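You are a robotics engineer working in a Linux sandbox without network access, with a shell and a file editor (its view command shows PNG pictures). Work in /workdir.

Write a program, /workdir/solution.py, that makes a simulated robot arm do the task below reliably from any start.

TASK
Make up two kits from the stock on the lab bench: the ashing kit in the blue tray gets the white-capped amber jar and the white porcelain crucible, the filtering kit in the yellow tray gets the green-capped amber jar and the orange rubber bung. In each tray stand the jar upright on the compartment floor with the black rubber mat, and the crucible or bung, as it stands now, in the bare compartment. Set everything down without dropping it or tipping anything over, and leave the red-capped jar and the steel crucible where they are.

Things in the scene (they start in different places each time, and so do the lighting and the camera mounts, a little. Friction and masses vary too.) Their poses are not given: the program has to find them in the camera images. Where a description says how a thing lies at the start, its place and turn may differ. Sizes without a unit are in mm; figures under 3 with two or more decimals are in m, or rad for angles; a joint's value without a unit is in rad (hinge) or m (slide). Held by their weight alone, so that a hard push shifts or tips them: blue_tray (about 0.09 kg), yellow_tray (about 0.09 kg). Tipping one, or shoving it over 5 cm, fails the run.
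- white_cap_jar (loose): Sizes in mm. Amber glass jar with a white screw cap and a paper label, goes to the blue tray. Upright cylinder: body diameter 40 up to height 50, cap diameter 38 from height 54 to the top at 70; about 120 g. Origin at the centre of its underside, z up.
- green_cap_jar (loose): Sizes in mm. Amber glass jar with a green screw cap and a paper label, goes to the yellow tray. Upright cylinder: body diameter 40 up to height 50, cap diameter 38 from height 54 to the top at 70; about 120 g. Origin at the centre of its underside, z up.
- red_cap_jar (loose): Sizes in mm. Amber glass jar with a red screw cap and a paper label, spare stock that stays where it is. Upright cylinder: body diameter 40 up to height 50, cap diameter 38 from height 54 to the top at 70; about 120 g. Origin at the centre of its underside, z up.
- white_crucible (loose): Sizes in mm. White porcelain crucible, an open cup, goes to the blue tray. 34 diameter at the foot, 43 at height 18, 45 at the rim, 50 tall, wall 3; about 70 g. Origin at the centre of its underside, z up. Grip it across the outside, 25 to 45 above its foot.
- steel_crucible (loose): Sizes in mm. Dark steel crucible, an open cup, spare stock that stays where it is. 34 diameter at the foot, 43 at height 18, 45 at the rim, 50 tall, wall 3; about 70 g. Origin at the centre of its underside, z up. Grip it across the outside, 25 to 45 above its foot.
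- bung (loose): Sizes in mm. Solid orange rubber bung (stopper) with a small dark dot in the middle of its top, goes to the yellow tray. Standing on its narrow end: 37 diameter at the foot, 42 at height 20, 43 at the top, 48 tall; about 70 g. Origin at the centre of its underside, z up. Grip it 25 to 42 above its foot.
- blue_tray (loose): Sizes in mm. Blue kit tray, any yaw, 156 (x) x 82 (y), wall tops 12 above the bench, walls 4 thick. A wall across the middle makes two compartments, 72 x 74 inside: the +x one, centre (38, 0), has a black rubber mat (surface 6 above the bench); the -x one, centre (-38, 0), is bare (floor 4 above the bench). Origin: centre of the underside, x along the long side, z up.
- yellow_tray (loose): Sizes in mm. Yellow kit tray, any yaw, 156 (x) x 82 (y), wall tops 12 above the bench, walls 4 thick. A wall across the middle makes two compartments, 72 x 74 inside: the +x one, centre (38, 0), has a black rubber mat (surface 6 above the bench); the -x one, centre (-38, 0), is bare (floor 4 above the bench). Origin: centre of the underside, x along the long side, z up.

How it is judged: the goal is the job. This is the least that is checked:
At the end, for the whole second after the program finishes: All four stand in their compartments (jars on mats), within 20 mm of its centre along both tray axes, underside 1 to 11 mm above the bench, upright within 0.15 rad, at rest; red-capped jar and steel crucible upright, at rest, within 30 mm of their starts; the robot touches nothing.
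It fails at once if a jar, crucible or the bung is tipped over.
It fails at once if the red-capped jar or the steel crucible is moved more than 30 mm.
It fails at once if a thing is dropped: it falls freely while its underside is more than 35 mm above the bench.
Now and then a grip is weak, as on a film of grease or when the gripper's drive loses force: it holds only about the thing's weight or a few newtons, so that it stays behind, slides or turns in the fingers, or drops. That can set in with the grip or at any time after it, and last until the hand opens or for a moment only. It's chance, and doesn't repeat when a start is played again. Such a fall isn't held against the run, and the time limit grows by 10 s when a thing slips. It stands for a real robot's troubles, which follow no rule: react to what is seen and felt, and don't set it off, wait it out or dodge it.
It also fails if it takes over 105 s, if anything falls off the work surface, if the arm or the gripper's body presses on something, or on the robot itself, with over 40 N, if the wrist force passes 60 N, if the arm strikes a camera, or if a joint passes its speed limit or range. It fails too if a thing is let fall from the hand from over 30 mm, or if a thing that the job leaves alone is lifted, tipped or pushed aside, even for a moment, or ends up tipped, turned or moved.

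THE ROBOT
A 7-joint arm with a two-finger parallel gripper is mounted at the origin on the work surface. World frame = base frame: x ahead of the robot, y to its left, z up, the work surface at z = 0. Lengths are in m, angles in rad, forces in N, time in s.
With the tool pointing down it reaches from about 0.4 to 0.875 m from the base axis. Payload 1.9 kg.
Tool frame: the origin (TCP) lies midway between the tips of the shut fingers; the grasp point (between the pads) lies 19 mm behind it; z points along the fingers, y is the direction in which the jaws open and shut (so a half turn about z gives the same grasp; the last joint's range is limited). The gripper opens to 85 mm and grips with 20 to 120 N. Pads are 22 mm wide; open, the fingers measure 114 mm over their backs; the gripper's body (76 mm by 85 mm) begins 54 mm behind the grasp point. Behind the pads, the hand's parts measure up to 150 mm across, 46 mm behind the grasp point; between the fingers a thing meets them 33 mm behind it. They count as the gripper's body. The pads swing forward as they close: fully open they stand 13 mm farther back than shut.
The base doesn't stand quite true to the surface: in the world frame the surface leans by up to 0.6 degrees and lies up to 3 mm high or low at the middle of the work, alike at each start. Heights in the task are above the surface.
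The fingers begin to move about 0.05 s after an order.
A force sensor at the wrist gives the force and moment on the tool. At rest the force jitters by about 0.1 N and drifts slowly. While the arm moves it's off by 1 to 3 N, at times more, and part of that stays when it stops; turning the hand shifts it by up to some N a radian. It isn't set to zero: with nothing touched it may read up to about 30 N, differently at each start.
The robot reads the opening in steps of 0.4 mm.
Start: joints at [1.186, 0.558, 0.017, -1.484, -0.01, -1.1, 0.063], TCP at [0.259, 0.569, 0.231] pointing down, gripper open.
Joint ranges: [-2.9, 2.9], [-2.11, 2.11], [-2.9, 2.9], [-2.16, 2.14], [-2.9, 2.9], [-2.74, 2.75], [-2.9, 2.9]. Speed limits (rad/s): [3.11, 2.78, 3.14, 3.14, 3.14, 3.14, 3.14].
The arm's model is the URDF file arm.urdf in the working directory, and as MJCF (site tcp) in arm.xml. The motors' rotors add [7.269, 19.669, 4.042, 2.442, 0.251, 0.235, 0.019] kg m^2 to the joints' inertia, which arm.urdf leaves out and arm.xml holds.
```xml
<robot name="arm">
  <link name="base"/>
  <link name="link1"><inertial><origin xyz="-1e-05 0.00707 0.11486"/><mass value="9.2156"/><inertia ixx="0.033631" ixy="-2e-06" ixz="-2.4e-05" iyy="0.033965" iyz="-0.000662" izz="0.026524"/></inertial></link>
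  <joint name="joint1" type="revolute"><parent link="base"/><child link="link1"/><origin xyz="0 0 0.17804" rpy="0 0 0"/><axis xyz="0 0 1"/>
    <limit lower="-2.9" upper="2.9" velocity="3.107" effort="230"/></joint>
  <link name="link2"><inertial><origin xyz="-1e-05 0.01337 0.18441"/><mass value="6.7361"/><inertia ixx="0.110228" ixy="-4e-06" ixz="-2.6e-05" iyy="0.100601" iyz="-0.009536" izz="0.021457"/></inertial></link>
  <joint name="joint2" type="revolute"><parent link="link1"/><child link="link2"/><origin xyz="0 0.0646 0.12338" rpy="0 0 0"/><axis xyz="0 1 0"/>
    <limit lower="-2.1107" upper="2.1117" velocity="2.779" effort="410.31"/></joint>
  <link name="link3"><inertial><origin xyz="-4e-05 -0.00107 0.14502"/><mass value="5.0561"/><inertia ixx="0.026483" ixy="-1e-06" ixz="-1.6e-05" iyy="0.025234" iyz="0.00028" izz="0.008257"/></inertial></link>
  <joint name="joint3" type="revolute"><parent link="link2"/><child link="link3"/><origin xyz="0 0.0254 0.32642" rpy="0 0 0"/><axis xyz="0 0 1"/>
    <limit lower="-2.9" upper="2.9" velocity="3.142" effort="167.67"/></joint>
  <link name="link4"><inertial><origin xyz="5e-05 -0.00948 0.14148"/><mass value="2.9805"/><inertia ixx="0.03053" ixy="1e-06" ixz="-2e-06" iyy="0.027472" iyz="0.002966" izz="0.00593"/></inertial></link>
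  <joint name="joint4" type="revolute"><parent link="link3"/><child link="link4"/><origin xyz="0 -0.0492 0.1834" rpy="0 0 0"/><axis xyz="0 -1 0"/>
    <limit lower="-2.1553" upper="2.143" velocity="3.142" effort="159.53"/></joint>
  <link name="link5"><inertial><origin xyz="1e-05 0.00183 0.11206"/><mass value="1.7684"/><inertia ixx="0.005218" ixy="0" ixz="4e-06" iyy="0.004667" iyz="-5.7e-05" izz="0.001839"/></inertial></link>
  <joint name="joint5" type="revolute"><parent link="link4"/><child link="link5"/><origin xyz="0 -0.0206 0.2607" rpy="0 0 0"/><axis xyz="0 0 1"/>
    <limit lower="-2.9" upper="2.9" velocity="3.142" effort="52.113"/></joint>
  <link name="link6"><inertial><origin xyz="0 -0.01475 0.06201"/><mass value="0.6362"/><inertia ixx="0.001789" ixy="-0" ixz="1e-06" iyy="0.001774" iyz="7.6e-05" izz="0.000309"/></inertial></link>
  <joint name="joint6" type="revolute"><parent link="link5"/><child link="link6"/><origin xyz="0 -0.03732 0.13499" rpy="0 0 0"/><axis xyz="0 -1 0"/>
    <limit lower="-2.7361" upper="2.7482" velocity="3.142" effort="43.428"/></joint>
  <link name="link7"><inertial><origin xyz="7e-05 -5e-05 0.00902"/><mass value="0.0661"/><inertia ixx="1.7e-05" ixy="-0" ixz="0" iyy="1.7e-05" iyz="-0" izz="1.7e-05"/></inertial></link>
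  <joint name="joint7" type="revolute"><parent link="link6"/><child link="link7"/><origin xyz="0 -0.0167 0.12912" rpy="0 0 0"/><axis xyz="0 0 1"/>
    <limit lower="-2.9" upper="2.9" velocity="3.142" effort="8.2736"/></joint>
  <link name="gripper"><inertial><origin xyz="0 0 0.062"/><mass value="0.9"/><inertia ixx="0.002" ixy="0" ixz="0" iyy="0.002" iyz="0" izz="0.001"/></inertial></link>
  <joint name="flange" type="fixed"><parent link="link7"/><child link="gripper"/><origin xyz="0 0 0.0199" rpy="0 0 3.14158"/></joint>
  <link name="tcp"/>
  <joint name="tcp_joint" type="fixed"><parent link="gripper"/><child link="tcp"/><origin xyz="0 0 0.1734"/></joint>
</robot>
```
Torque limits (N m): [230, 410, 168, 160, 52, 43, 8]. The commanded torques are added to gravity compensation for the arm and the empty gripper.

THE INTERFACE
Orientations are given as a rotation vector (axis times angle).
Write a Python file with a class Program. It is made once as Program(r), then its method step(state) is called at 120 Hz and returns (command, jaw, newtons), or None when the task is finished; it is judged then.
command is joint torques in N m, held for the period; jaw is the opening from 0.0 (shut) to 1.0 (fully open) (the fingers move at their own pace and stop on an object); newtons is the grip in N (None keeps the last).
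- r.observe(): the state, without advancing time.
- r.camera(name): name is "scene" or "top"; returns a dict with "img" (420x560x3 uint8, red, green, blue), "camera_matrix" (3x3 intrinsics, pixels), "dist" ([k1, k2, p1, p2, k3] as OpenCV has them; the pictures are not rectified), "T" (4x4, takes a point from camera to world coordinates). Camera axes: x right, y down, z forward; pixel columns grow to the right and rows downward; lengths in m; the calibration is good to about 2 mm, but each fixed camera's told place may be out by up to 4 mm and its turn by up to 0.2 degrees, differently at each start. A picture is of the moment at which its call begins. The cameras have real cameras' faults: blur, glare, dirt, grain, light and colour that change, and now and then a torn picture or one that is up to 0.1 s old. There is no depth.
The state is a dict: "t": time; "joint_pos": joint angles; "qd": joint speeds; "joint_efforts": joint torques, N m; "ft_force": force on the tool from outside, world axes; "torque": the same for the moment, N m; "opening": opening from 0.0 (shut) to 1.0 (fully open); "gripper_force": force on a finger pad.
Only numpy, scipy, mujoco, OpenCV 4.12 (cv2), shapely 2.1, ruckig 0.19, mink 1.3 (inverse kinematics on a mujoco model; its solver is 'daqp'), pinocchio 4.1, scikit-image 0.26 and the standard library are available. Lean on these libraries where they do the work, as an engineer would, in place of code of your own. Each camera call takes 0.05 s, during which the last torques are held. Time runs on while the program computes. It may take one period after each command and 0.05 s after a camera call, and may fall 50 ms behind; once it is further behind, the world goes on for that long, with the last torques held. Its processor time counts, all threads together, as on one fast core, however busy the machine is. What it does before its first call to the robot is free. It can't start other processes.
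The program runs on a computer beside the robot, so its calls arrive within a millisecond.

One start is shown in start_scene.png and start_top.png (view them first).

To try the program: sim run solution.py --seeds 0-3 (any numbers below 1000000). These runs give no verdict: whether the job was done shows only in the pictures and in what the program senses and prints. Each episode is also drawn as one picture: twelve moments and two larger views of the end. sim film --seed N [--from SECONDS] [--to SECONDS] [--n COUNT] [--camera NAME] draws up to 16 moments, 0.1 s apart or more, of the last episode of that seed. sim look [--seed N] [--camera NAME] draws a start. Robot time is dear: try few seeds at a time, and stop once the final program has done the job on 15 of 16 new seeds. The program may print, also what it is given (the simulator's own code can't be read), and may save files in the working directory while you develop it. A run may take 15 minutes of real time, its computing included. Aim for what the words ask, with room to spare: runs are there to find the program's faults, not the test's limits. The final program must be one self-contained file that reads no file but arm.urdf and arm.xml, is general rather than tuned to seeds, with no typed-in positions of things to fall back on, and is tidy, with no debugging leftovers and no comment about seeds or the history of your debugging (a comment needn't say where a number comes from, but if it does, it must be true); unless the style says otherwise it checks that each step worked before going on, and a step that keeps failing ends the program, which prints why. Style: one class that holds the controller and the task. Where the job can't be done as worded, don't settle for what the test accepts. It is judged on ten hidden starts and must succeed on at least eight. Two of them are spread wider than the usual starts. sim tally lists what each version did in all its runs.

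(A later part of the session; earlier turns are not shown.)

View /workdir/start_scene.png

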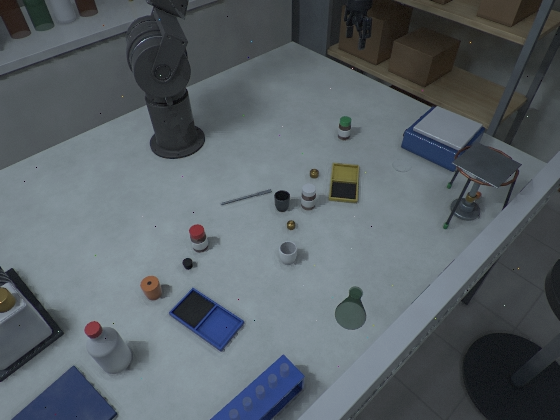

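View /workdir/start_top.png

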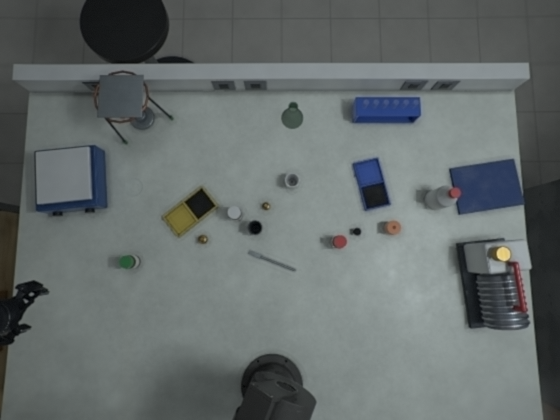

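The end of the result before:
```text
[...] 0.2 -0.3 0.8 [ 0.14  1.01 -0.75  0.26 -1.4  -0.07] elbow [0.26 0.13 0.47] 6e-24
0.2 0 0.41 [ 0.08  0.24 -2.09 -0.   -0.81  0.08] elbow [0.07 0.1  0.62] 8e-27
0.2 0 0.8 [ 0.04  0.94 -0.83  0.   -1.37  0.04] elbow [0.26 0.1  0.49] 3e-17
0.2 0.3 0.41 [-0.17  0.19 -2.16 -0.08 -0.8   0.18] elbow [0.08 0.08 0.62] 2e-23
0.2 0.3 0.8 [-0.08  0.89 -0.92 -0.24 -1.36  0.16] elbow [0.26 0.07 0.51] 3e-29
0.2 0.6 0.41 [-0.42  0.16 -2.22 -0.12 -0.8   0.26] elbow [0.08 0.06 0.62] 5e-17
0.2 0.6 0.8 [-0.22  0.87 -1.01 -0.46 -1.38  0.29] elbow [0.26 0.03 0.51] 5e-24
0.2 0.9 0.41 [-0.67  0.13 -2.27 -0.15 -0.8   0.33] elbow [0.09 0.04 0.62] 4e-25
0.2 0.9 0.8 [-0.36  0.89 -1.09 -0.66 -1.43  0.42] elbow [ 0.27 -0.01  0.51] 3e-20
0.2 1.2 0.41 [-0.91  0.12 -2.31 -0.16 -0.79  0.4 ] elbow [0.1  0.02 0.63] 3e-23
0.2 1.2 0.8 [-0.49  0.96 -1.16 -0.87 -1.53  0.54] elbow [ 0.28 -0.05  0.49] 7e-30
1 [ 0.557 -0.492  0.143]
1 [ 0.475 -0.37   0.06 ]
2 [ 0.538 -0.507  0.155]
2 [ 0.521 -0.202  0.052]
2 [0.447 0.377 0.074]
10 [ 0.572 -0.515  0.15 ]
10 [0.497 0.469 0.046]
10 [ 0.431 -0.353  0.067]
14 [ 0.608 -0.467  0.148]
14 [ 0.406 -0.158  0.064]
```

```bash
cd /workdir; cat > solution.py <<'E'
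"""Make up the ashing kit and the filtering kit from the stock on the bench.

Things are found by matching drawings of their known shapes against both cameras. Each is gripped
from above, carried low around whatever else stands on the bench, lowered until the wrist feels
the tray, let go, and then looked for in its compartment.

A hand pose is (x, y, z, turn, swivel): the TCP with the tool pointing down, the hand's turn from
the direction that leads away from the base, and the angle of joint 3.
"""
import cv2
import mink
import mujoco
import numpy as np
import ruckig
from scipy import ndimage
from scipy.interpolate import CubicSpline
from scipy.spatial.transform import Rotation
from skimage.graph import route_through_array

DT = 1 / 120

# ---- The job: thing, tray, compartment ----
MAT, BARE = (0.038, 0.006), (-0.038, 0.004)  # centre along the tray's x, height of the floor
JOBS = [("white_crucible", "blue_tray", BARE), ("white_cap_jar", "blue_tray", MAT),
        ("bung", "yellow_tray", BARE), ("green_cap_jar", "yellow_tray", MAT)]
SPARES = ["red_cap_jar", "steel_crucible"]
# Height of the TCP above the foot when gripping, and the width the jaws then close to.
GRIPS = {"white_crucible": (0.015, 0.045), "bung": (0.014, 0.043),
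         "white_cap_jar": (0.028, 0.040), "green_cap_jar": (0.028, 0.040)}
TRIES = 4

# ---- Looks. Colours are relative to the bench's, sizes in mm. ----
# A round thing is a stack of bands (z0, radius0, z1, radius1, side colour, top colour).
GLASS, PAPER = (0.45, 0.38, 0.36), (0.85, 0.85, 0.84)
JAR = [(0, 20, 9, 20, GLASS, None), (9, 20, 38, 20, PAPER, None),
       (38, 20, 50, 20, GLASS, None), (50, 20, 54, 17, (0.35, 0.3, 0.3), None)]
SHAPES = {
    "steel_crucible": [(0, 17, 18, 21.5, (0.35,) * 3, None),
                       (18, 21.5, 50, 22.5, (0.38,) * 3, (0.45,) * 3),
                       (50, 19, 50, 19, (0.16,) * 3, None)],
    "bung": [(0, 18.5, 20, 21, (0.66, 0.44, 0.35), None),
             (20, 21, 48, 21.5, (0.81, 0.55, 0.43), (1.0, 0.65, 0.49)),
             (48, 5, 48, 5, (0.5, 0.3, 0.2), None)],
    "red_cap_jar": JAR + [(54, 19, 70, 19, (0.72, 0.39, 0.39), (0.88, 0.43, 0.43))],
    "green_cap_jar": JAR + [(54, 19, 70, 19, (0.42, 0.59, 0.44), (0.53, 0.8, 0.58))],
    "white_cap_jar": JAR + [(54, 19, 70, 19, (0.86,) * 3, (1.1,) * 3)],
    "white_crucible": [(0, 17, 18, 21.5, (0.65,) * 3, None),
                       (18, 21.5, 50, 22.5, (0.8,) * 3, (1.15,) * 3),
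                       (50, 19, 50, 19, (0.58,) * 3, None)],
    # Not part of the job, but tall and too pale to show up as clutter.
    "bottle": [(0, 36, 95, 36, (0.8,) * 3, None), (95, 36, 125, 15, (1.0,) * 3, None),
               (125, 14, 138, 14, (0.85,) * 3, None),
               (138, 16, 156, 16, (0.72, 0.39, 0.39), (0.88, 0.43, 0.43))]}
TRAYS = {"blue_tray": (0.38, 0.49, 0.82), "yellow_tray": (0.99, 0.92, 0.55)}
RUBBER = (0.28, 0.28, 0.28)
OPPONENT = np.float32([[0.58, 0.58, 0.58], [1.7, -1.7, 0], [1, 1, -2]])  # brightness, two hues
CIRCLE = np.array([[np.cos(a), np.sin(a), 0] for a in np.arange(24) * np.pi / 12])
CAMERAS = {"top": (0.6, 0.8), "scene": (0.4, 0.6)}  # weight in a position, blur in pixels
SEEN = 0.55  # least match score that counts as finding a thing

# ---- The bench and the arm ----
SURFACE = np.array([0.0, 0.0, 0.0])  # its height is SURFACE . (x, y, 1)
CELL = 0.005
MAP_X, MAP_Y = np.arange(0.2, 0.92, CELL), np.arange(-0.68, 0.68, CELL)
REACH = (0.385, 0.84)
SWIVEL = -0.6  # keeps joint 4 off its limit near the base
TRAVEL_Z = 0.21
CARRY_GAP = 0.022
STROKE, GRIP_FORCE = 0.085, 40.0
TOUCH_FORCE, BUMP_FORCE = 5.0, 15.0
BANDWIDTH = np.array([24, 24, 24, 26, 32, 32, 45.0])  # rad/s


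class Program:
    def __init__(self, r):
        self.robot = r
        self.model = mujoco.MjModel.from_xml_path("arm.xml")
        self.model.opt.gravity[:] = 0  # the robot compensates for gravity itself
        self.data = mujoco.MjData(self.model)
        self.ik = mink.Configuration(self.model)
        self.ik_tool = mink.FrameTask("tcp", "site", 1.0, 1.0)
        self.ik_elbow = mink.PostureTask(self.model, np.eye(7)[2])
        self.ik_limits = [mink.ConfigurationLimit(self.model, min_distance_from_limits=0.03)]
        self.jaw = STROKE
        self.bias = np.zeros(7)
        self.state = self.force = self.pose = self.home = self.q = self.qd = None
        self.views = []
        self.camera_shift = np.zeros((len(CAMERAS), 3))
        self.trays = {}   # name: (position, yaw)
        self.things = {}  # name: position of the foot
        self.clutter = np.zeros((0, 3))
        self.task = self.run()

    def step(self, state):
        self.state = state
        force = np.array(state["ft_force"])
        self.force = force if self.force is None else self.force + 0.4 * (force - self.force)
        try:
            return next(self.task), self.jaw / STROKE, GRIP_FORCE
        except StopIteration:
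            return None
        except RuntimeError as reason:
            self.say(f"giving up: {reason}")
            return None

    def say(self, text):
        print(f"{self.state['t']:5.1f} s  {text}")

    # ------------------------------------------------------------------ task

    def run(self):
        self.start_arm()
        yield from self.survey()
        spares = {name: self.things[name] for name in SPARES if name in self.things}
        tries = dict.fromkeys(GRIPS, 0)
        while todo := [job for job in JOBS if not self.is_done(*job)]:
            name, tray, compartment = todo[0]
            tries[name] += 1
            if tries[name] > TRIES:
                raise RuntimeError(f"{name} is not in its place after {TRIES} tries")
            if (yield from self.pick(name)):
                yield from self.place(name, tray, compartment)
            yield from self.travel(self.home)
            yield from self.look_again(name)
        for name, start in spares.items():
            if np.linalg.norm(self.things[name] - start) > 0.01:
                self.say(f"{name} seems to have moved")
        self.say("both kits are made up")

    def compartment_centre(self, tray, compartment):
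        position, yaw = self.trays[tray]
        along, floor = compartment
        return position + [along * np.cos(yaw), along * np.sin(yaw), floor]

    def is_done(self, name, tray, compartment):
        miss = self.things[name] - self.compartment_centre(tray, compartment)
        return np.abs(Rotation.from_euler("z", -self.trays[tray][1]).apply(miss)[:2]).max() < 0.014

    def pick(self, name):
        """Grip the thing and raise it a little. False, with the hand open, if that failed."""
        height, width = GRIPS[name]
        tcp = self.things[name] + [0, 0, height]
        turn, self.jaw = self.choose_turn(name, tcp, width + np.array([0.036, 0.024]), 0.0)
        yield from self.travel([*tcp[:2], tcp[2] + 0.07, turn, SWIVEL])
        yield from self.hold(0.1)
        if (yield from self.move_to_height(tcp[2], 0.12, self.pushed(BUMP_FORCE))):
            self.say(f"bumped into something above {name}")
            return False
        approach, self.jaw = self.jaw, 0.0
        yield from self.await_fingers()
        if abs(self.opening() - width) > 0.005:
            self.say(f"the jaws closed to {self.opening() * 1000:.0f} mm on {name}")
            yield from self.let_go(approach)
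            return False
        return True

    def place(self, name, tray, compartment):
        """Carry the gripped thing to its compartment and set it down there."""
        height, width = GRIPS[name]
        goal = self.compartment_centre(tray, compartment)
        tcp = goal + [0, 0, height]
        turn, release = self.choose_turn(name, tcp, width + np.array([0.02]), self.pose[3])
        path = self.plan_carry(name, goal, turn)
        gripped = self.opening()

        def lost():
            return self.opening() < gripped - 0.006

        yield from self.move_to_height(path[0, 2], 0.1, lost)
        if not lost():
            yield from self.follow(path, 0.2, 0.6, lost)
        if not lost():
            yield from self.hold(0.15)
            touched = self.pushed(TOUCH_FORCE)
            yield from self.move_to_height(tcp[2] - 0.008, 0.025, lambda: lost() or touched())
            self.say(f"touch {name} {(self.pose[2] - tcp[2]) * 1000:.1f}")
        if lost():
            self.say(f"{name} slipped out of the fingers")
        self.things[name] = self.on_bench(self.pose[:2])
        yield from self.let_go(release)

    def let_go(self, opening):
        self.jaw = opening
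        yield from self.await_fingers()
        yield from self.move_to_height(self.pose[2] + 0.07, 0.2)

    # -------------------------------------------------------------- planning

    def obstacles(self, but):
        """Points on top of everything that stands on the bench, except the thing named."""
        points = [self.clutter]
        for name, position in self.things.items():
            if name != but:
                points += [outline for outline, _ in self.drawing(name, position)]
        floor = np.mgrid[-78:79:6, -41:42:82 / 14, 12:13].reshape(3, -1).T / 1000
        for position, yaw in self.trays.values():
            points.append(position + Rotation.from_euler("z", yaw).apply(floor))
        return np.vstack(points)

    @staticmethod
    def hand_gaps(pose, opening, points):
        """For each part of the hand and each point: the gap sideways and the gap upwards."""
        yaw = np.arctan2(pose[1], pose[0]) + pose[3]
        local = Rotation.from_euler("z", -yaw).apply(points - pose[:3])
        # Boxes: half-depth, half-width along the jaws, height of the underside above the TCP.
        parts = np.array([[0.012, opening / 2 + 0.015, 0], [0.018, opening / 2 + 0.025, 0.04],
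                          [0.02, 0.075, 0.055], [0.04, 0.045, 0.07], [0.075, 0.075, 0.17]])
        outside = np.maximum(np.abs(local[:, :2]) - parts[:, None, :2], 0)
        return np.linalg.norm(outside, axis=2), parts[:, 2:] - local[:, 2]

    def choose_turn(self, name, tcp, openings, preferred):
        """The hand's turn and opening that leave most room around the fingers at this point."""
        points = self.obstacles(name)
        points = points[np.linalg.norm(points[:, :2] - tcp[:2], axis=1) < 0.14]
        points = np.vstack([points[points[:, 2] > tcp[2] - 0.004], tcp + [1, 0, 0]])

        def merit(option):
            turn, opening = option
            aside, above = self.hand_gaps(np.r_[tcp, turn], opening, points)
            room = np.hypot(aside, np.maximum(above, 0)).min(axis=0)
            crowding = np.maximum(0.03 - room, 0)
            return (min(room.min(), 0.03) - crowding.mean() + 0.3 * opening
                    - 0.001 * abs(turn - preferred))

        return max(((turn, opening) for turn in np.radians(np.arange(-100, 101, 5))
                    for opening in openings), key=merit)

    def plan_carry(self, name, goal, turn):
        """Hand poses from above here to above the goal: around things where there is room,
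        over them where there is none."""
        height, width = GRIPS[name]
        points = self.obstacles(name)
        corner = np.array([MAP_X[0], MAP_Y[0]])
        radius = np.hypot(MAP_X[:, None], MAP_Y)
        cost = np.where((radius > REACH[0] + 0.01) & (radius < REACH[1]), 1.0, 200.0)
        cells = np.clip(np.rint((points[:, :2] - corner) / CELL).astype(int), 0,
                        np.array(cost.shape) - 1)
        tall = points[:, 2] - self.on_bench(points[:, :2])[:, 2]
        for level, berth, weight in ((0.008, 0.035, 4), (0.016, 0.05, 25), (0.04, 0.065, 25),
                                     (0.09, 0.1, 60)):
            free = np.ones(cost.shape, bool)
            free[tuple(cells[tall > level].T)] = False
            if not free.all():
                distance = ndimage.distance_transform_edt(free) * CELL
                cost += weight * np.clip(2 * (1 - distance / berth), 0, 1) ** 2
        ends = np.array([self.pose[:2], goal[:2]])
        route, _ = route_through_array(cost, *np.rint((ends - corner) / CELL).astype(int))
        xy = np.vstack([ends[0], corner + CELL * np.array(route).reshape(-1, 2)[1:-1], ends[1]])
        xy = ndimage.gaussian_filter1d(
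            np.pad(xy, ((16, 16), (0, 0)), "reflect", reflect_type="odd"), 4, axis=0)[16:-16]
        path = np.c_[self.on_bench(xy) + [0, 0, height + CARRY_GAP],
                     np.linspace(self.pose[3], turn, len(xy)), np.full(len(xy), SWIVEL)]
        for pose in path:
            distance = np.linalg.norm(points[:, :2] - pose[:2], axis=1)
            aside, above = self.hand_gaps(pose, width, points[distance < 0.13])
            foot_above = pose[2] - height - points[distance < width / 2 + 0.012, 2]
            pose[2] += max(0, 0.01 - np.r_[above[aside < 0.01], foot_above, 1].min())
        path[:, 2] = ndimage.gaussian_filter1d(ndimage.maximum_filter1d(path[:, 2], 17), 4)
        return path

    # ---------------------------------------------------------------- vision

    @staticmethod
    def on_bench(xy):
        xy = np.asarray(xy)
        return np.concatenate([xy, xy @ SURFACE[:2, None] + SURFACE[2]], axis=-1)

    def standing_at(self, xy):
        """Where a thing's foot is if it stands here, on the bench or in a tray."""
        foot = self.on_bench(xy)
        for position, yaw in self.trays.values():
            x, y, _ = Rotation.from_euler("z", -yaw).apply(foot - position)
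            if abs(x) < 0.078 and abs(y) < 0.041:
                foot[2] += (MAT if x > 0 else BARE)[1]
        return foot

    def take_pictures(self):
        """Set self.views: each camera's picture, rectified and relative to the bench's colour."""
        shots = {name: [] for name in CAMERAS}
        for _ in range(3):
            yield from self.rest()
            for name in CAMERAS:
                shots[name].append(self.robot.camera(name))
        self.views = []
        for (name, (weight, blur)), shift in zip(CAMERAS.items(), self.camera_shift):
            shot = shots[name][0]
            image = np.median([np.float32(s["img"]) * np.float32(90 / s["img"].mean())
                               for s in shots[name]], axis=0)
            maps = cv2.initUndistortRectifyMap(shot["camera_matrix"], shot["dist"], None,
                                               shot["camera_matrix"], image.shape[1::-1],
                                               cv2.CV_32FC1)
            image = cv2.remap(image, *maps, cv2.INTER_CUBIC, borderMode=cv2.BORDER_REPLICATE)
            bench = cv2.medianBlur(np.uint8(np.clip(image, 0, 255)), 61)
            bench = np.maximum(cv2.GaussianBlur(np.float32(bench), (0, 0), 4), 15)
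            contrast = (np.clip(image / bench, 0, 1.6) - 1) @ OPPONENT.T
            self.views.append({"contrast": cv2.GaussianBlur(contrast, (0, 0), 0.5),
                               "P": shot["camera_matrix"] @ np.linalg.inv(shot["T"])[:3],
                               "shift": shift, "weight": weight, "blur": blur})

    @staticmethod
    def project(view, points):
        pixels = (points + view["shift"]) @ view["P"][:, :3].T + view["P"][:, 3]
        return pixels[..., :2] / pixels[..., 2:]

    @staticmethod
    def drawing(name, position, yaw=0.0):
        """A thing as (points, colour) layers, whose convex hulls are painted in this order."""
        if name in TRAYS:
            colour = np.array(TRAYS[name])
            unit = np.array([[1, 1, 0], [1, -1, 0], [-1, -1, 0], [-1, 1, 0]])
            base, inner = unit * [78, 41, 0], unit * [36, 37, 0]
            layers = [(np.vstack([base, base + [0, 0, 12]]), 0.6 * colour),
                      (base + [0, 0, 12], colour),
                      (inner + [38, 0, 9], RUBBER), (inner + [-38, 0, 9], colour)]
        else:
            layers = []
            for z0, r0, z1, r1, side, top in SHAPES[name]:
                rim = CIRCLE * r1 + [0, 0, z1]
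                layers.append((np.vstack([CIRCLE * r0 + [0, 0, z0], rim]), side))
                if top:
                    layers.append((rim, top))
        turn = Rotation.from_euler("z", yaw).as_matrix()
        return [(points @ turn.T / 1000 + position, colour) for points, colour in layers]

    def paint(self, view, layers, corner, size):
        """The layers' colours over plain bench in a window of the view, and the area covered."""
        fine = 3
        canvas = np.full((size[1] * fine, size[0] * fine, 4), np.uint8([128, 128, 128, 0]))
        for points, colour in layers:
            pixels = (self.project(view, points) - corner + 0.5) * fine - 0.5
            cv2.fillConvexPoly(canvas, cv2.convexHull(np.int32(pixels * 16)),
                               [128.0 * c for c in (*colour, 1)], shift=4)
        canvas = np.float32(cv2.resize(canvas, size, interpolation=cv2.INTER_AREA)) / 128
        return canvas[..., :3], canvas[..., 3]

    def match(self, view, layers, offsets, backdrop=()):
        """How well the drawing fits the view (1 at best) when moved by each of the offsets."""
        points = np.vstack([points for points, _ in layers])
        pixels = self.project(view, points)
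        corner = np.floor(pixels.min(axis=0)) - 4
        size = np.int32(pixels.max(axis=0) + 6 - corner)
        colours, area = self.paint(view, layers, corner, size)
        if backdrop:
            colours, _ = self.paint(view, [*backdrop, *layers], corner, size)
        mask = np.minimum(5 * cv2.GaussianBlur(area, (0, 0), 1.5), 1)
        model = (cv2.GaussianBlur(colours, (0, 0), view["blur"]) - 1) @ OPPONENT.T
        model[..., 0] -= np.average(model[..., 0], weights=mask)

        middle = points.mean(axis=0)
        moves = self.project(view, middle + offsets) - self.project(view, middle)
        first = np.floor(moves.min(axis=0)) - 2
        window = np.int32(size + moves.max(axis=0) + 3 - first)
        crop = cv2.getRectSubPix(view["contrast"], window, corner + first + (window - 1) / 2)

        def correlate(image, kernel):
            return cv2.matchTemplate(image, kernel, cv2.TM_CCORR)

        shared = correlate(crop, model * mask[..., None])
        seen = np.maximum(correlate((crop ** 2).sum(axis=2), mask)
                          - correlate(crop[..., 0].copy(), mask) ** 2 / mask.sum(), 1e-6)
        drawn = ((model ** 2).sum(axis=2) * mask).sum()
        # Normalised correlation, marked down where the two differ in contrast.
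        score = shared / np.sqrt(np.sqrt(seen * drawn) * (seen + drawn) / 2)
        return ndimage.map_coordinates(score, (moves - first).T[::-1], mode="nearest",
                                       order=3 if len(offsets) > score.size else 1)

    @staticmethod
    def offset_grid(reach, step):
        return np.mgrid[-reach:reach + step / 2:step, -reach:reach + step / 2:step,
                        0:1].reshape(3, -1).T

    def backdrop(self):
        return [layer for name, pose in self.trays.items() for layer in self.drawing(name, *pose)]

    def fit(self, name, position, yaw=0.0, reach=0.008):
        """Each view's best score for the thing near this position, and the offset it is at."""
        offsets = self.offset_grid(reach, 0.001)
        layers = self.drawing(name, position, yaw)
        backdrop = () if name in TRAYS else self.backdrop()
        scores = np.array([self.match(view, layers, offsets, backdrop) for view in self.views])
        return scores.max(axis=1), offsets[scores.argmax(axis=1)]

    def locate(self, name, xy, reach=0.008):
        """Score and foot position of a round thing standing near xy, from both views."""
        position = self.standing_at(xy)
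        scores, offsets = self.fit(name, position, reach=reach)
        weights = np.maximum(scores, 0.01) ** 4 * [view["weight"] for view in self.views]
        discord = max(np.linalg.norm(offsets[0] - offsets[1]) - 0.007, 0)
        position = position + np.average(offsets, axis=0, weights=weights)
        return scores.mean() - 10 * discord, self.standing_at(position[:2])

    def search(self, name):
        """Score and position of the best match for a round thing on the bench."""
        offsets = self.offset_grid(0.092, 0.004)
        places, scores = [], []
        for x in (0.36, 0.54, 0.72):
            for y in np.arange(-3, 4) * 0.18:
                centre = self.on_bench([x, y])
                layers = self.drawing(name, centre)
                places.append(centre[:2] + offsets[:, :2])
                scores.append(sum(self.match(view, layers, offsets) for view in self.views))
        places, scores = np.vstack(places), np.concatenate(scores)
        for other, position in self.things.items():
            if other != name:
                scores[np.linalg.norm(places - position[:2], axis=1) < 0.03] = -np.inf
        found = []
        for _ in range(5):
            xy = places[scores.argmax()]
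            scores[np.linalg.norm(places - xy, axis=1) < 0.025] = -np.inf
            found.append(self.locate(name, xy, 0.012))
        return max(found, key=lambda result: result[0])

    def search_tray(self, name):
        """The tray's score, its yaw, and its position as each view has it."""
        offsets = self.offset_grid(0.24, 0.006)
        guesses = []
        for y in (-0.24, 0.24):
            centre = self.on_bench([0.6, y])
            for yaw in np.arange(24) * np.pi / 12:
                scores = self.match(self.views[0], self.drawing(name, centre, yaw), offsets)
                guesses.append((scores.max(), centre + offsets[scores.argmax()], yaw))
        guesses.sort(key=lambda guess: -guess[0])

        def best(options):
            fits = []
            for xy, yaw in options:
                position = self.on_bench(xy)
                scores, moves = self.fit(name, position, yaw, 0.022)
                fits.append((scores.mean(), yaw, position + moves))
            return max(fits, key=lambda result: result[0])

        _, yaw, seen = best((position[:2], yaw + flip) for _, position, yaw in guesses[:4]
                            for flip in (0, np.pi))
        for step in (0.08, 0.025):
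            score, yaw, seen = best((seen[0, :2], yaw + k * step) for k in range(-2, 3))
        return score, yaw, seen

    def find_trays(self):
        """Find the trays, and shift the cameras so that both see them in the same place."""
        weights = [view["weight"] for view in self.views]
        errors = []
        for name in TRAYS:
            score, yaw, seen = self.search_tray(name)
            if score > SEEN:
                position = np.average(seen, axis=0, weights=weights)
                self.trays[name] = self.on_bench(position[:2]), yaw
                errors.append(seen - position)
        if errors:
            self.camera_shift += np.mean(errors, axis=0)

    def find_clutter(self):
        """Tops of the columns that look filled, from the bench up, in both views."""
        known = self.backdrop() + [layer for name, position in self.things.items()
                                   for layer in self.drawing(name, position)]
        ground = self.on_bench(np.stack(np.meshgrid(MAP_X, MAP_Y), axis=-1).reshape(-1, 2))
        masks = []
        for view in self.views:
            contrast = view["contrast"]
            odd = (contrast[..., 0] < -0.8) | (np.linalg.norm(contrast[..., 1:], axis=2) > 0.2)
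            odd = ndimage.binary_fill_holes(ndimage.binary_closing(odd, iterations=2))
            explained = self.paint(view, known, np.zeros(2), odd.shape[::-1])[1] > 0
            masks.append((odd, explained))
        # From above only unexplained pixels count; from the side, known things may hide clutter.
        masks = [masks[0][0] & ~ndimage.binary_dilation(masks[0][1], iterations=2),
                 ndimage.binary_dilation(masks[1][0] | masks[1][1])]
        tops = []
        for z in np.arange(0.01, 0.17, 0.005):
            points = ground + [0, 0, z]
            filled = np.all([ndimage.map_coordinates(mask, self.project(view, points).T[::-1], order=0)
                             for view, mask in zip(self.views, masks)], axis=0)
            if z > 0.01:
                tops.append(points[~filled])
            ground = ground[filled]
        self.clutter = np.vstack([*tops, ground + [0, 0, 0.17]])

    def survey(self):
        """Find everything at the start."""
        for _ in range(3):
            yield from self.take_pictures()
            self.trays, self.things = {}, {}
            self.find_trays()
            for name in SHAPES:
                yield from self.rest()
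                score, position = self.search(name)
                if score > SEEN:
                    self.things[name] = position
            missing = [name for name in (*TRAYS, *GRIPS) if name not in self.trays | self.things]
            if not missing:
                self.find_clutter()
                return
        raise RuntimeError(f"cannot find {', '.join(missing)}")

    def look_again(self, handled):
        """Bring the things' positions up to date after one of them has been handled."""
        for _ in range(3):
            yield from self.take_pictures()
            missing = []
            for name, position in self.things.items():
                if name == "bottle":
                    continue
                score, position = self.locate(name, position[:2], 0.014)
                if score < SEEN:
                    score, position = self.search(name)
                self.say(f"  {name} {score:.2f} {np.round((position - self.things[name]) * 1000, 1)}")
                if score > SEEN:
                    self.things[name] = position
                elif name in GRIPS:
                    missing.append(name)
            if not missing:
                return
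        raise RuntimeError(f"cannot see {', '.join(missing)} standing upright")

    # ---------------------------------------------------------------- motion

    def start_arm(self):
        self.q, self.qd = np.array(self.state["joint_pos"]), np.zeros(7)
        self.ik.update(self.q)
        tool = self.ik.get_transform_frame_to_world("tcp", "site")
        (x, y, z), axis = tool.translation(), tool.rotation().as_matrix()[:, 0]
        turn = np.arctan2(x * axis[1] - y * axis[0], x * axis[0] + y * axis[1])
        self.home = self.pose = np.array([x, y, z, turn, self.q[2]])

    def servo(self, pose):
        """Torques for one period of tracking a hand pose: computed torque with an integrator."""
        self.pose = pose
        yaw = np.arctan2(pose[1], pose[0]) + pose[3]
        self.ik_tool.set_target(mink.SE3.from_rotation_and_translation(
            mink.SO3.from_rpy_radians(np.pi, 0, yaw), pose[:3]))
        self.ik_elbow.set_target(np.full(7, pose[4]))
        qd = mink.solve_ik(self.ik, [self.ik_tool, self.ik_elbow], DT, "daqp", damping=1e-6,
                           limits=self.ik_limits)
        self.ik.integrate_inplace(qd, DT)
        error = self.q - self.state["joint_pos"]
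        rate_error = (self.qd + qd) / 2 - self.state["qd"]
        self.data.qpos[:], self.data.qvel[:] = self.state["joint_pos"], self.qd
        self.data.qacc[:] = (np.clip((qd - self.qd) / DT, -15, 15) + BANDWIDTH ** 2 * error
                             + 1.6 * BANDWIDTH * rate_error)
        mujoco.mj_inverse(self.model, self.data)
        growth = np.zeros(7)
        mujoco.mj_mulM(self.model, self.data, growth, 5 * BANDWIDTH ** 2 * error)
        self.bias += growth * DT
        self.q, self.qd = self.ik.q, qd
        return self.data.qfrc_inverse + self.bias

    def hold(self, seconds):
        for _ in range(round(seconds / DT)):
            yield self.servo(self.pose)

    def rest(self):
        """Come to a stand and leave torques that can be held during a picture or a long sum."""
        yield from self.hold(0.05)
        yield np.zeros(7)

    def follow(self, path, speed, acceleration, stop=lambda: False):
        """Move smoothly through the poses. True if stop() cut the move short."""
        steps = np.linalg.norm(np.diff(path, axis=0) * [1, 1, 1, 0.2, 0.3], axis=1)
        distance = np.r_[0, np.cumsum(steps + 1e-6)]
        curve = CubicSpline(distance, path)
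        timer, aim, now = ruckig.Ruckig(1, DT), ruckig.InputParameter(1), ruckig.OutputParameter(1)
        aim.target_position = [distance[-1]]
        aim.max_velocity, aim.max_acceleration = [speed], [acceleration]
        aim.max_jerk = [12 * acceleration]
        stopped, result = False, ruckig.Result.Working
        while result == ruckig.Result.Working:
            if not stopped and stop():
                stopped = True
                aim.control_interface = ruckig.ControlInterface.Velocity
                aim.max_acceleration, aim.max_jerk = [2.0], [80.0]
            result = timer.update(aim, now)
            now.pass_to_input(aim)
            yield self.servo(curve(now.new_position[0]))
        return stopped

    def move_to_height(self, z, speed, stop=lambda: False):
        goal = np.r_[self.pose[:2], z, self.pose[3:]]
        return (yield from self.follow(np.array([self.pose, goal]), speed, 0.8, stop))

    def travel(self, goal):
        """Take the empty hand up, around the base and down to the goal."""
        ends = np.array([self.pose, goal])
        ends[:, :2] = np.c_[np.hypot(ends[:, 0], ends[:, 1]), np.arctan2(ends[:, 1], ends[:, 0])]
        high = ends.copy()
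        high[:, 2] = np.maximum(high[:, 2], TRAVEL_Z)
        corners = np.array([ends[0], high[0], high[1], ends[1]])
        lengths = np.linalg.norm(np.diff(corners, axis=0) * [1, 0.6, 1, 0.2, 0.3], axis=1)
        along = np.r_[0, np.cumsum(lengths)]
        samples = np.linspace(0, along[-1], int(along[-1] / CELL) + 2)
        path = np.transpose([np.interp(samples, along, column) for column in corners.T])
        path = self.smooth(path, 6)
        path[:, :2] = path[:, :1] * np.c_[np.cos(path[:, 1]), np.sin(path[:, 1])]
        yield from self.follow(path, 0.55, 1.2)

    @staticmethod
    def smooth(path, sigma):
        """Round the path's corners, keeping its ends."""
        pad = 4 * sigma
        padded = np.pad(path, ((pad, pad), (0, 0)), "reflect", reflect_type="odd")
        return ndimage.gaussian_filter1d(padded, sigma, axis=0)[pad:-pad]

    def pushed(self, newtons):
        """A test for whether the hand is pushed up harder than it is now, by this much."""
        level = self.force[2]
        return lambda: self.force[2] - level > newtons

    def opening(self):
        return self.state["opening"] * STROKE

    def await_fingers(self):
        """Hold still until the fingers have stopped."""
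        yield from self.hold(0.15)
        for _ in range(20):
            before = self.opening()
            yield from self.hold(0.1)
            if abs(self.opening() - before) < 0.0006:
                return
E
cat > off.py <<'E'
import pickle,time,sys,glob,numpy as np,cv2
from solution import *
np.set_printoptions(precision=3,suppress=True,linewidth=200)
class R:
    def __init__(s,d): s.d=d; s.i={'top':0,'scene':0}
    def camera(s,n): s.i[n]+=1; return s.d[n][s.i[n]%3]
def load(s):
    d=pickle.load(open(f'data/s{s}.pkl','rb')); p=Program(R(d)); p.state=d['st']; p.start_arm(); p.d=d
    return p
if __name__=='__main__':
  ims=[]
  for s in sys.argv[1:]:
    p=load(s); t=time.process_time()
    for _ in p.survey(): pass
    t=time.process_time()-t
    o=[]
    for n in SHAPES:
        sc=p.search(n)[0]; pos=p.things.get(n); p.things['x']=pos if pos is not None else np.zeros(3); s2=p.search(n)[0]; del p.things['x']
        o.append(f'{n[:9]} {sc:.2f}/{s2:.2f}')
    print(s,f'{t:.1f}s',' '.join(o),p.camera_shift[1,:2]*1000, 'rmin %.3f'%min(np.hypot(*p.things[n][:2]) for n in GRIPS))
    v=p.views[0]; im=cv2.undistort(p.d['top'][0]['img'][...,::-1].copy(),p.d['top'][0]['camera_matrix'],p.d['top'][0]['dist'])
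    im=cv2.resize(im,None,fx=2,fy=2); px=lambda q:np.int32(p.project(v,q)*2+1)
    for q in p.clutter:
        cv2.circle(im,px(p.on_bench(q[:2])),1,(0,255,255) if q[2]<.025 else (0,255,0) if q[2]<.05 else (255,0,255) if q[2]<.09 else (0,0,255),-1)
    for n,pos in p.things.items(): cv2.polylines(im,[px(p.drawing(n,pos)[-1][0][-24:])],True,(255,255,0))
    for n,pos in p.trays.items(): cv2.polylines(im,[px(p.drawing(n,*pos)[2][0])],True,(255,255,0))
    for n,tr,c in JOBS:
        h,w=GRIPS[n]; tcp=p.things[n]+[0,0,h]; turn,op=p.choose_turn(n,tcp,w+np.array([.036,.024]),0)
        p.pose=np.r_[tcp,turn,SWIVEL]; g=p.compartment_centre(tr,c); t2,op2=p.choose_turn(n,g+[0,0,h],w+np.array([.02]),turn)
        path=p.plan_carry(n,g,t2)
        for a,b in zip(path,path[1:]): cv2.line(im,px(p.on_bench(a[:2])),px(p.on_bench(b[:2])),(255,255,255) if a[2]-h<.035 else (0,0,255))
        for q,oo in((path[0],op),(path[-1],op2)):
            y=np.arctan2(q[1],q[0])+q[3]; e=np.array([-np.sin(y),np.cos(y)])*(oo/2+.015); cv2.line(im,px(p.on_bench(q[:2]-e)),px(p.on_bench(q[:2]+e)),(255,128,0),2)
        p.things[n]=g
    ims.append(im[170:640,100:1060])
  ims+= [ims[0]*0]*(len(ims)%2)
  cv2.imwrite('z.png',np.vstack([np.hstack(ims[i:i+2]) for i in range(0,min(8,len(ims)),2)]))
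E
OMP_NUM_THREADS=1 python off.py 14 10 0 3 11 12 13 8 1 2 4 5 6 7 9 15
```

View /workdir/z.png

```text
14 6.5s steel_cru 0.96/0.81 bung 0.94/0.85 red_cap_j 0.94/0.65 green_cap 0.66/0.56 white_cap 0.85/0.59 white_cru 0.77/0.46 bottle 0.75/0.57 [-0.6  0.9] rmin 0.517
10 6.3s steel_cru 0.93/0.84 bung 0.96/0.76 red_cap_j 0.94/0.65 green_cap 0.87/0.57 white_cap 0.84/0.59 white_cru 0.78/0.61 bottle 0.66/0.37 [0.3 3.6] rmin 0.526
0 6.2s steel_cru 0.92/0.53 bung 0.96/0.78 red_cap_j 0.89/0.67 green_cap 0.85/0.51 white_cap 0.80/0.58 white_cru 0.71/0.57 bottle 0.77/0.37 [-6.   2.1] rmin 0.492
3 6.2s steel_cru 0.91/0.47 bung 0.94/0.86 red_cap_j 0.93/0.57 green_cap 0.86/0.48 white_cap 0.83/0.62 white_cru 0.62/0.46 bottle 0.65/0.39 [-1.5  2.4] rmin 0.533
11 6.6s steel_cru 0.94/0.83 bung 0.95/0.73 red_cap_j 0.88/0.59 green_cap 0.84/0.51 white_cap 0.73/0.60 white_cru 0.84/0.61 bottle 0.51/0.51 [-1.2 -0.3] rmin 0.437
12 6.4s steel_cru 0.95/0.73 bung 0.93/0.83 red_cap_j 0.90/0.60 green_cap 0.80/0.52 white_cap 0.78/0.61 white_cru 0.60/0.52 bottle 0.49/0.49 [ 1.2 -1.5] rmin 0.536
13 6.3s steel_cru 0.96/0.82 bung 0.96/0.83 red_cap_j 0.94/0.62 green_cap 0.78/0.52 white_cap 0.87/0.76 white_cru 0.84/0.58 bottle 0.80/0.45 [-4.2  1.2] rmin 0.485
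8 6.4s steel_cru 0.93/0.72 bung 0.95/0.77 red_cap_j 0.94/0.58 green_cap 0.87/0.50 white_cap 0.78/0.61 white_cru 0.85/0.58 bottle 0.60/0.47 [ 2.1 -0.3] rmin 0.446
1 6.5s steel_cru 0.93/0.56 bung 0.95/0.78 red_cap_j 0.95/0.55 green_cap 0.86/0.53 white_cap 0.88/0.71 white_cru 0.85/0.58 bottle 0.72/0.43 [ 0.9 -3.3] rmin 0.438
2 6.2s steel_cru 0.87/0.80 bung 0.96/0.77 red_cap_j 0.87/0.62 green_cap 0.87/0.46 white_cap 0.86/0.74 white_cru 0.83/0.58 bottle 0.69/0.40 [-4.8  3. ] rmin 0.508
4 6.2s steel_cru 0.94/0.82 bung 0.95/0.82 red_cap_j 0.91/0.63 green_cap 0.88/0.51 white_cap 0.81/0.66 white_cru 0.77/0.61 bottle 0.55/0.40 [-2.4  3.3] rmin 0.460
5 5.8s steel_cru 0.91/0.54 bung 0.96/0.81 red_cap_j 0.93/0.61 green_cap 0.89/0.51 white_cap 0.81/0.57 white_cru 0.84/0.59 bottle 0.66/0.49 [-1.2  0.9] rmin 0.518
6 6.1s steel_cru 0.93/0.83 bung 0.96/0.81 red_cap_j 0.94/0.67 green_cap 0.92/0.57 white_cap 0.86/0.58 white_cru 0.82/0.63 bottle 0.62/0.47 [-0.6  2.7] rmin 0.473
7 6.2s steel_cru 0.94/0.69 bung 0.95/0.82 red_cap_j 0.94/0.60 green_cap 0.88/0.50 white_cap 0.87/0.75 white_cru 0.75/0.54 bottle 0.75/0.57 [-0.6  3.3] rmin 0.425
9 6.0s steel_cru 0.92/0.71 bung 0.95/0.76 red_cap_j 0.93/0.66 green_cap 0.81/0.52 white_cap 0.84/0.74 white_cru 0.77/0.52 bottle 0.66/0.42 [-6.   2.7] rmin 0.503
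15 5.9s steel_cru 0.96/0.77 bung 0.95/0.77 red_cap_j 0.94/0.66 green_cap 0.90/0.49 white_cap 0.84/0.56 white_cru 0.72/0.49 bottle 0.63/0.41 [-0.3 -0.3] rmin 0.426
```

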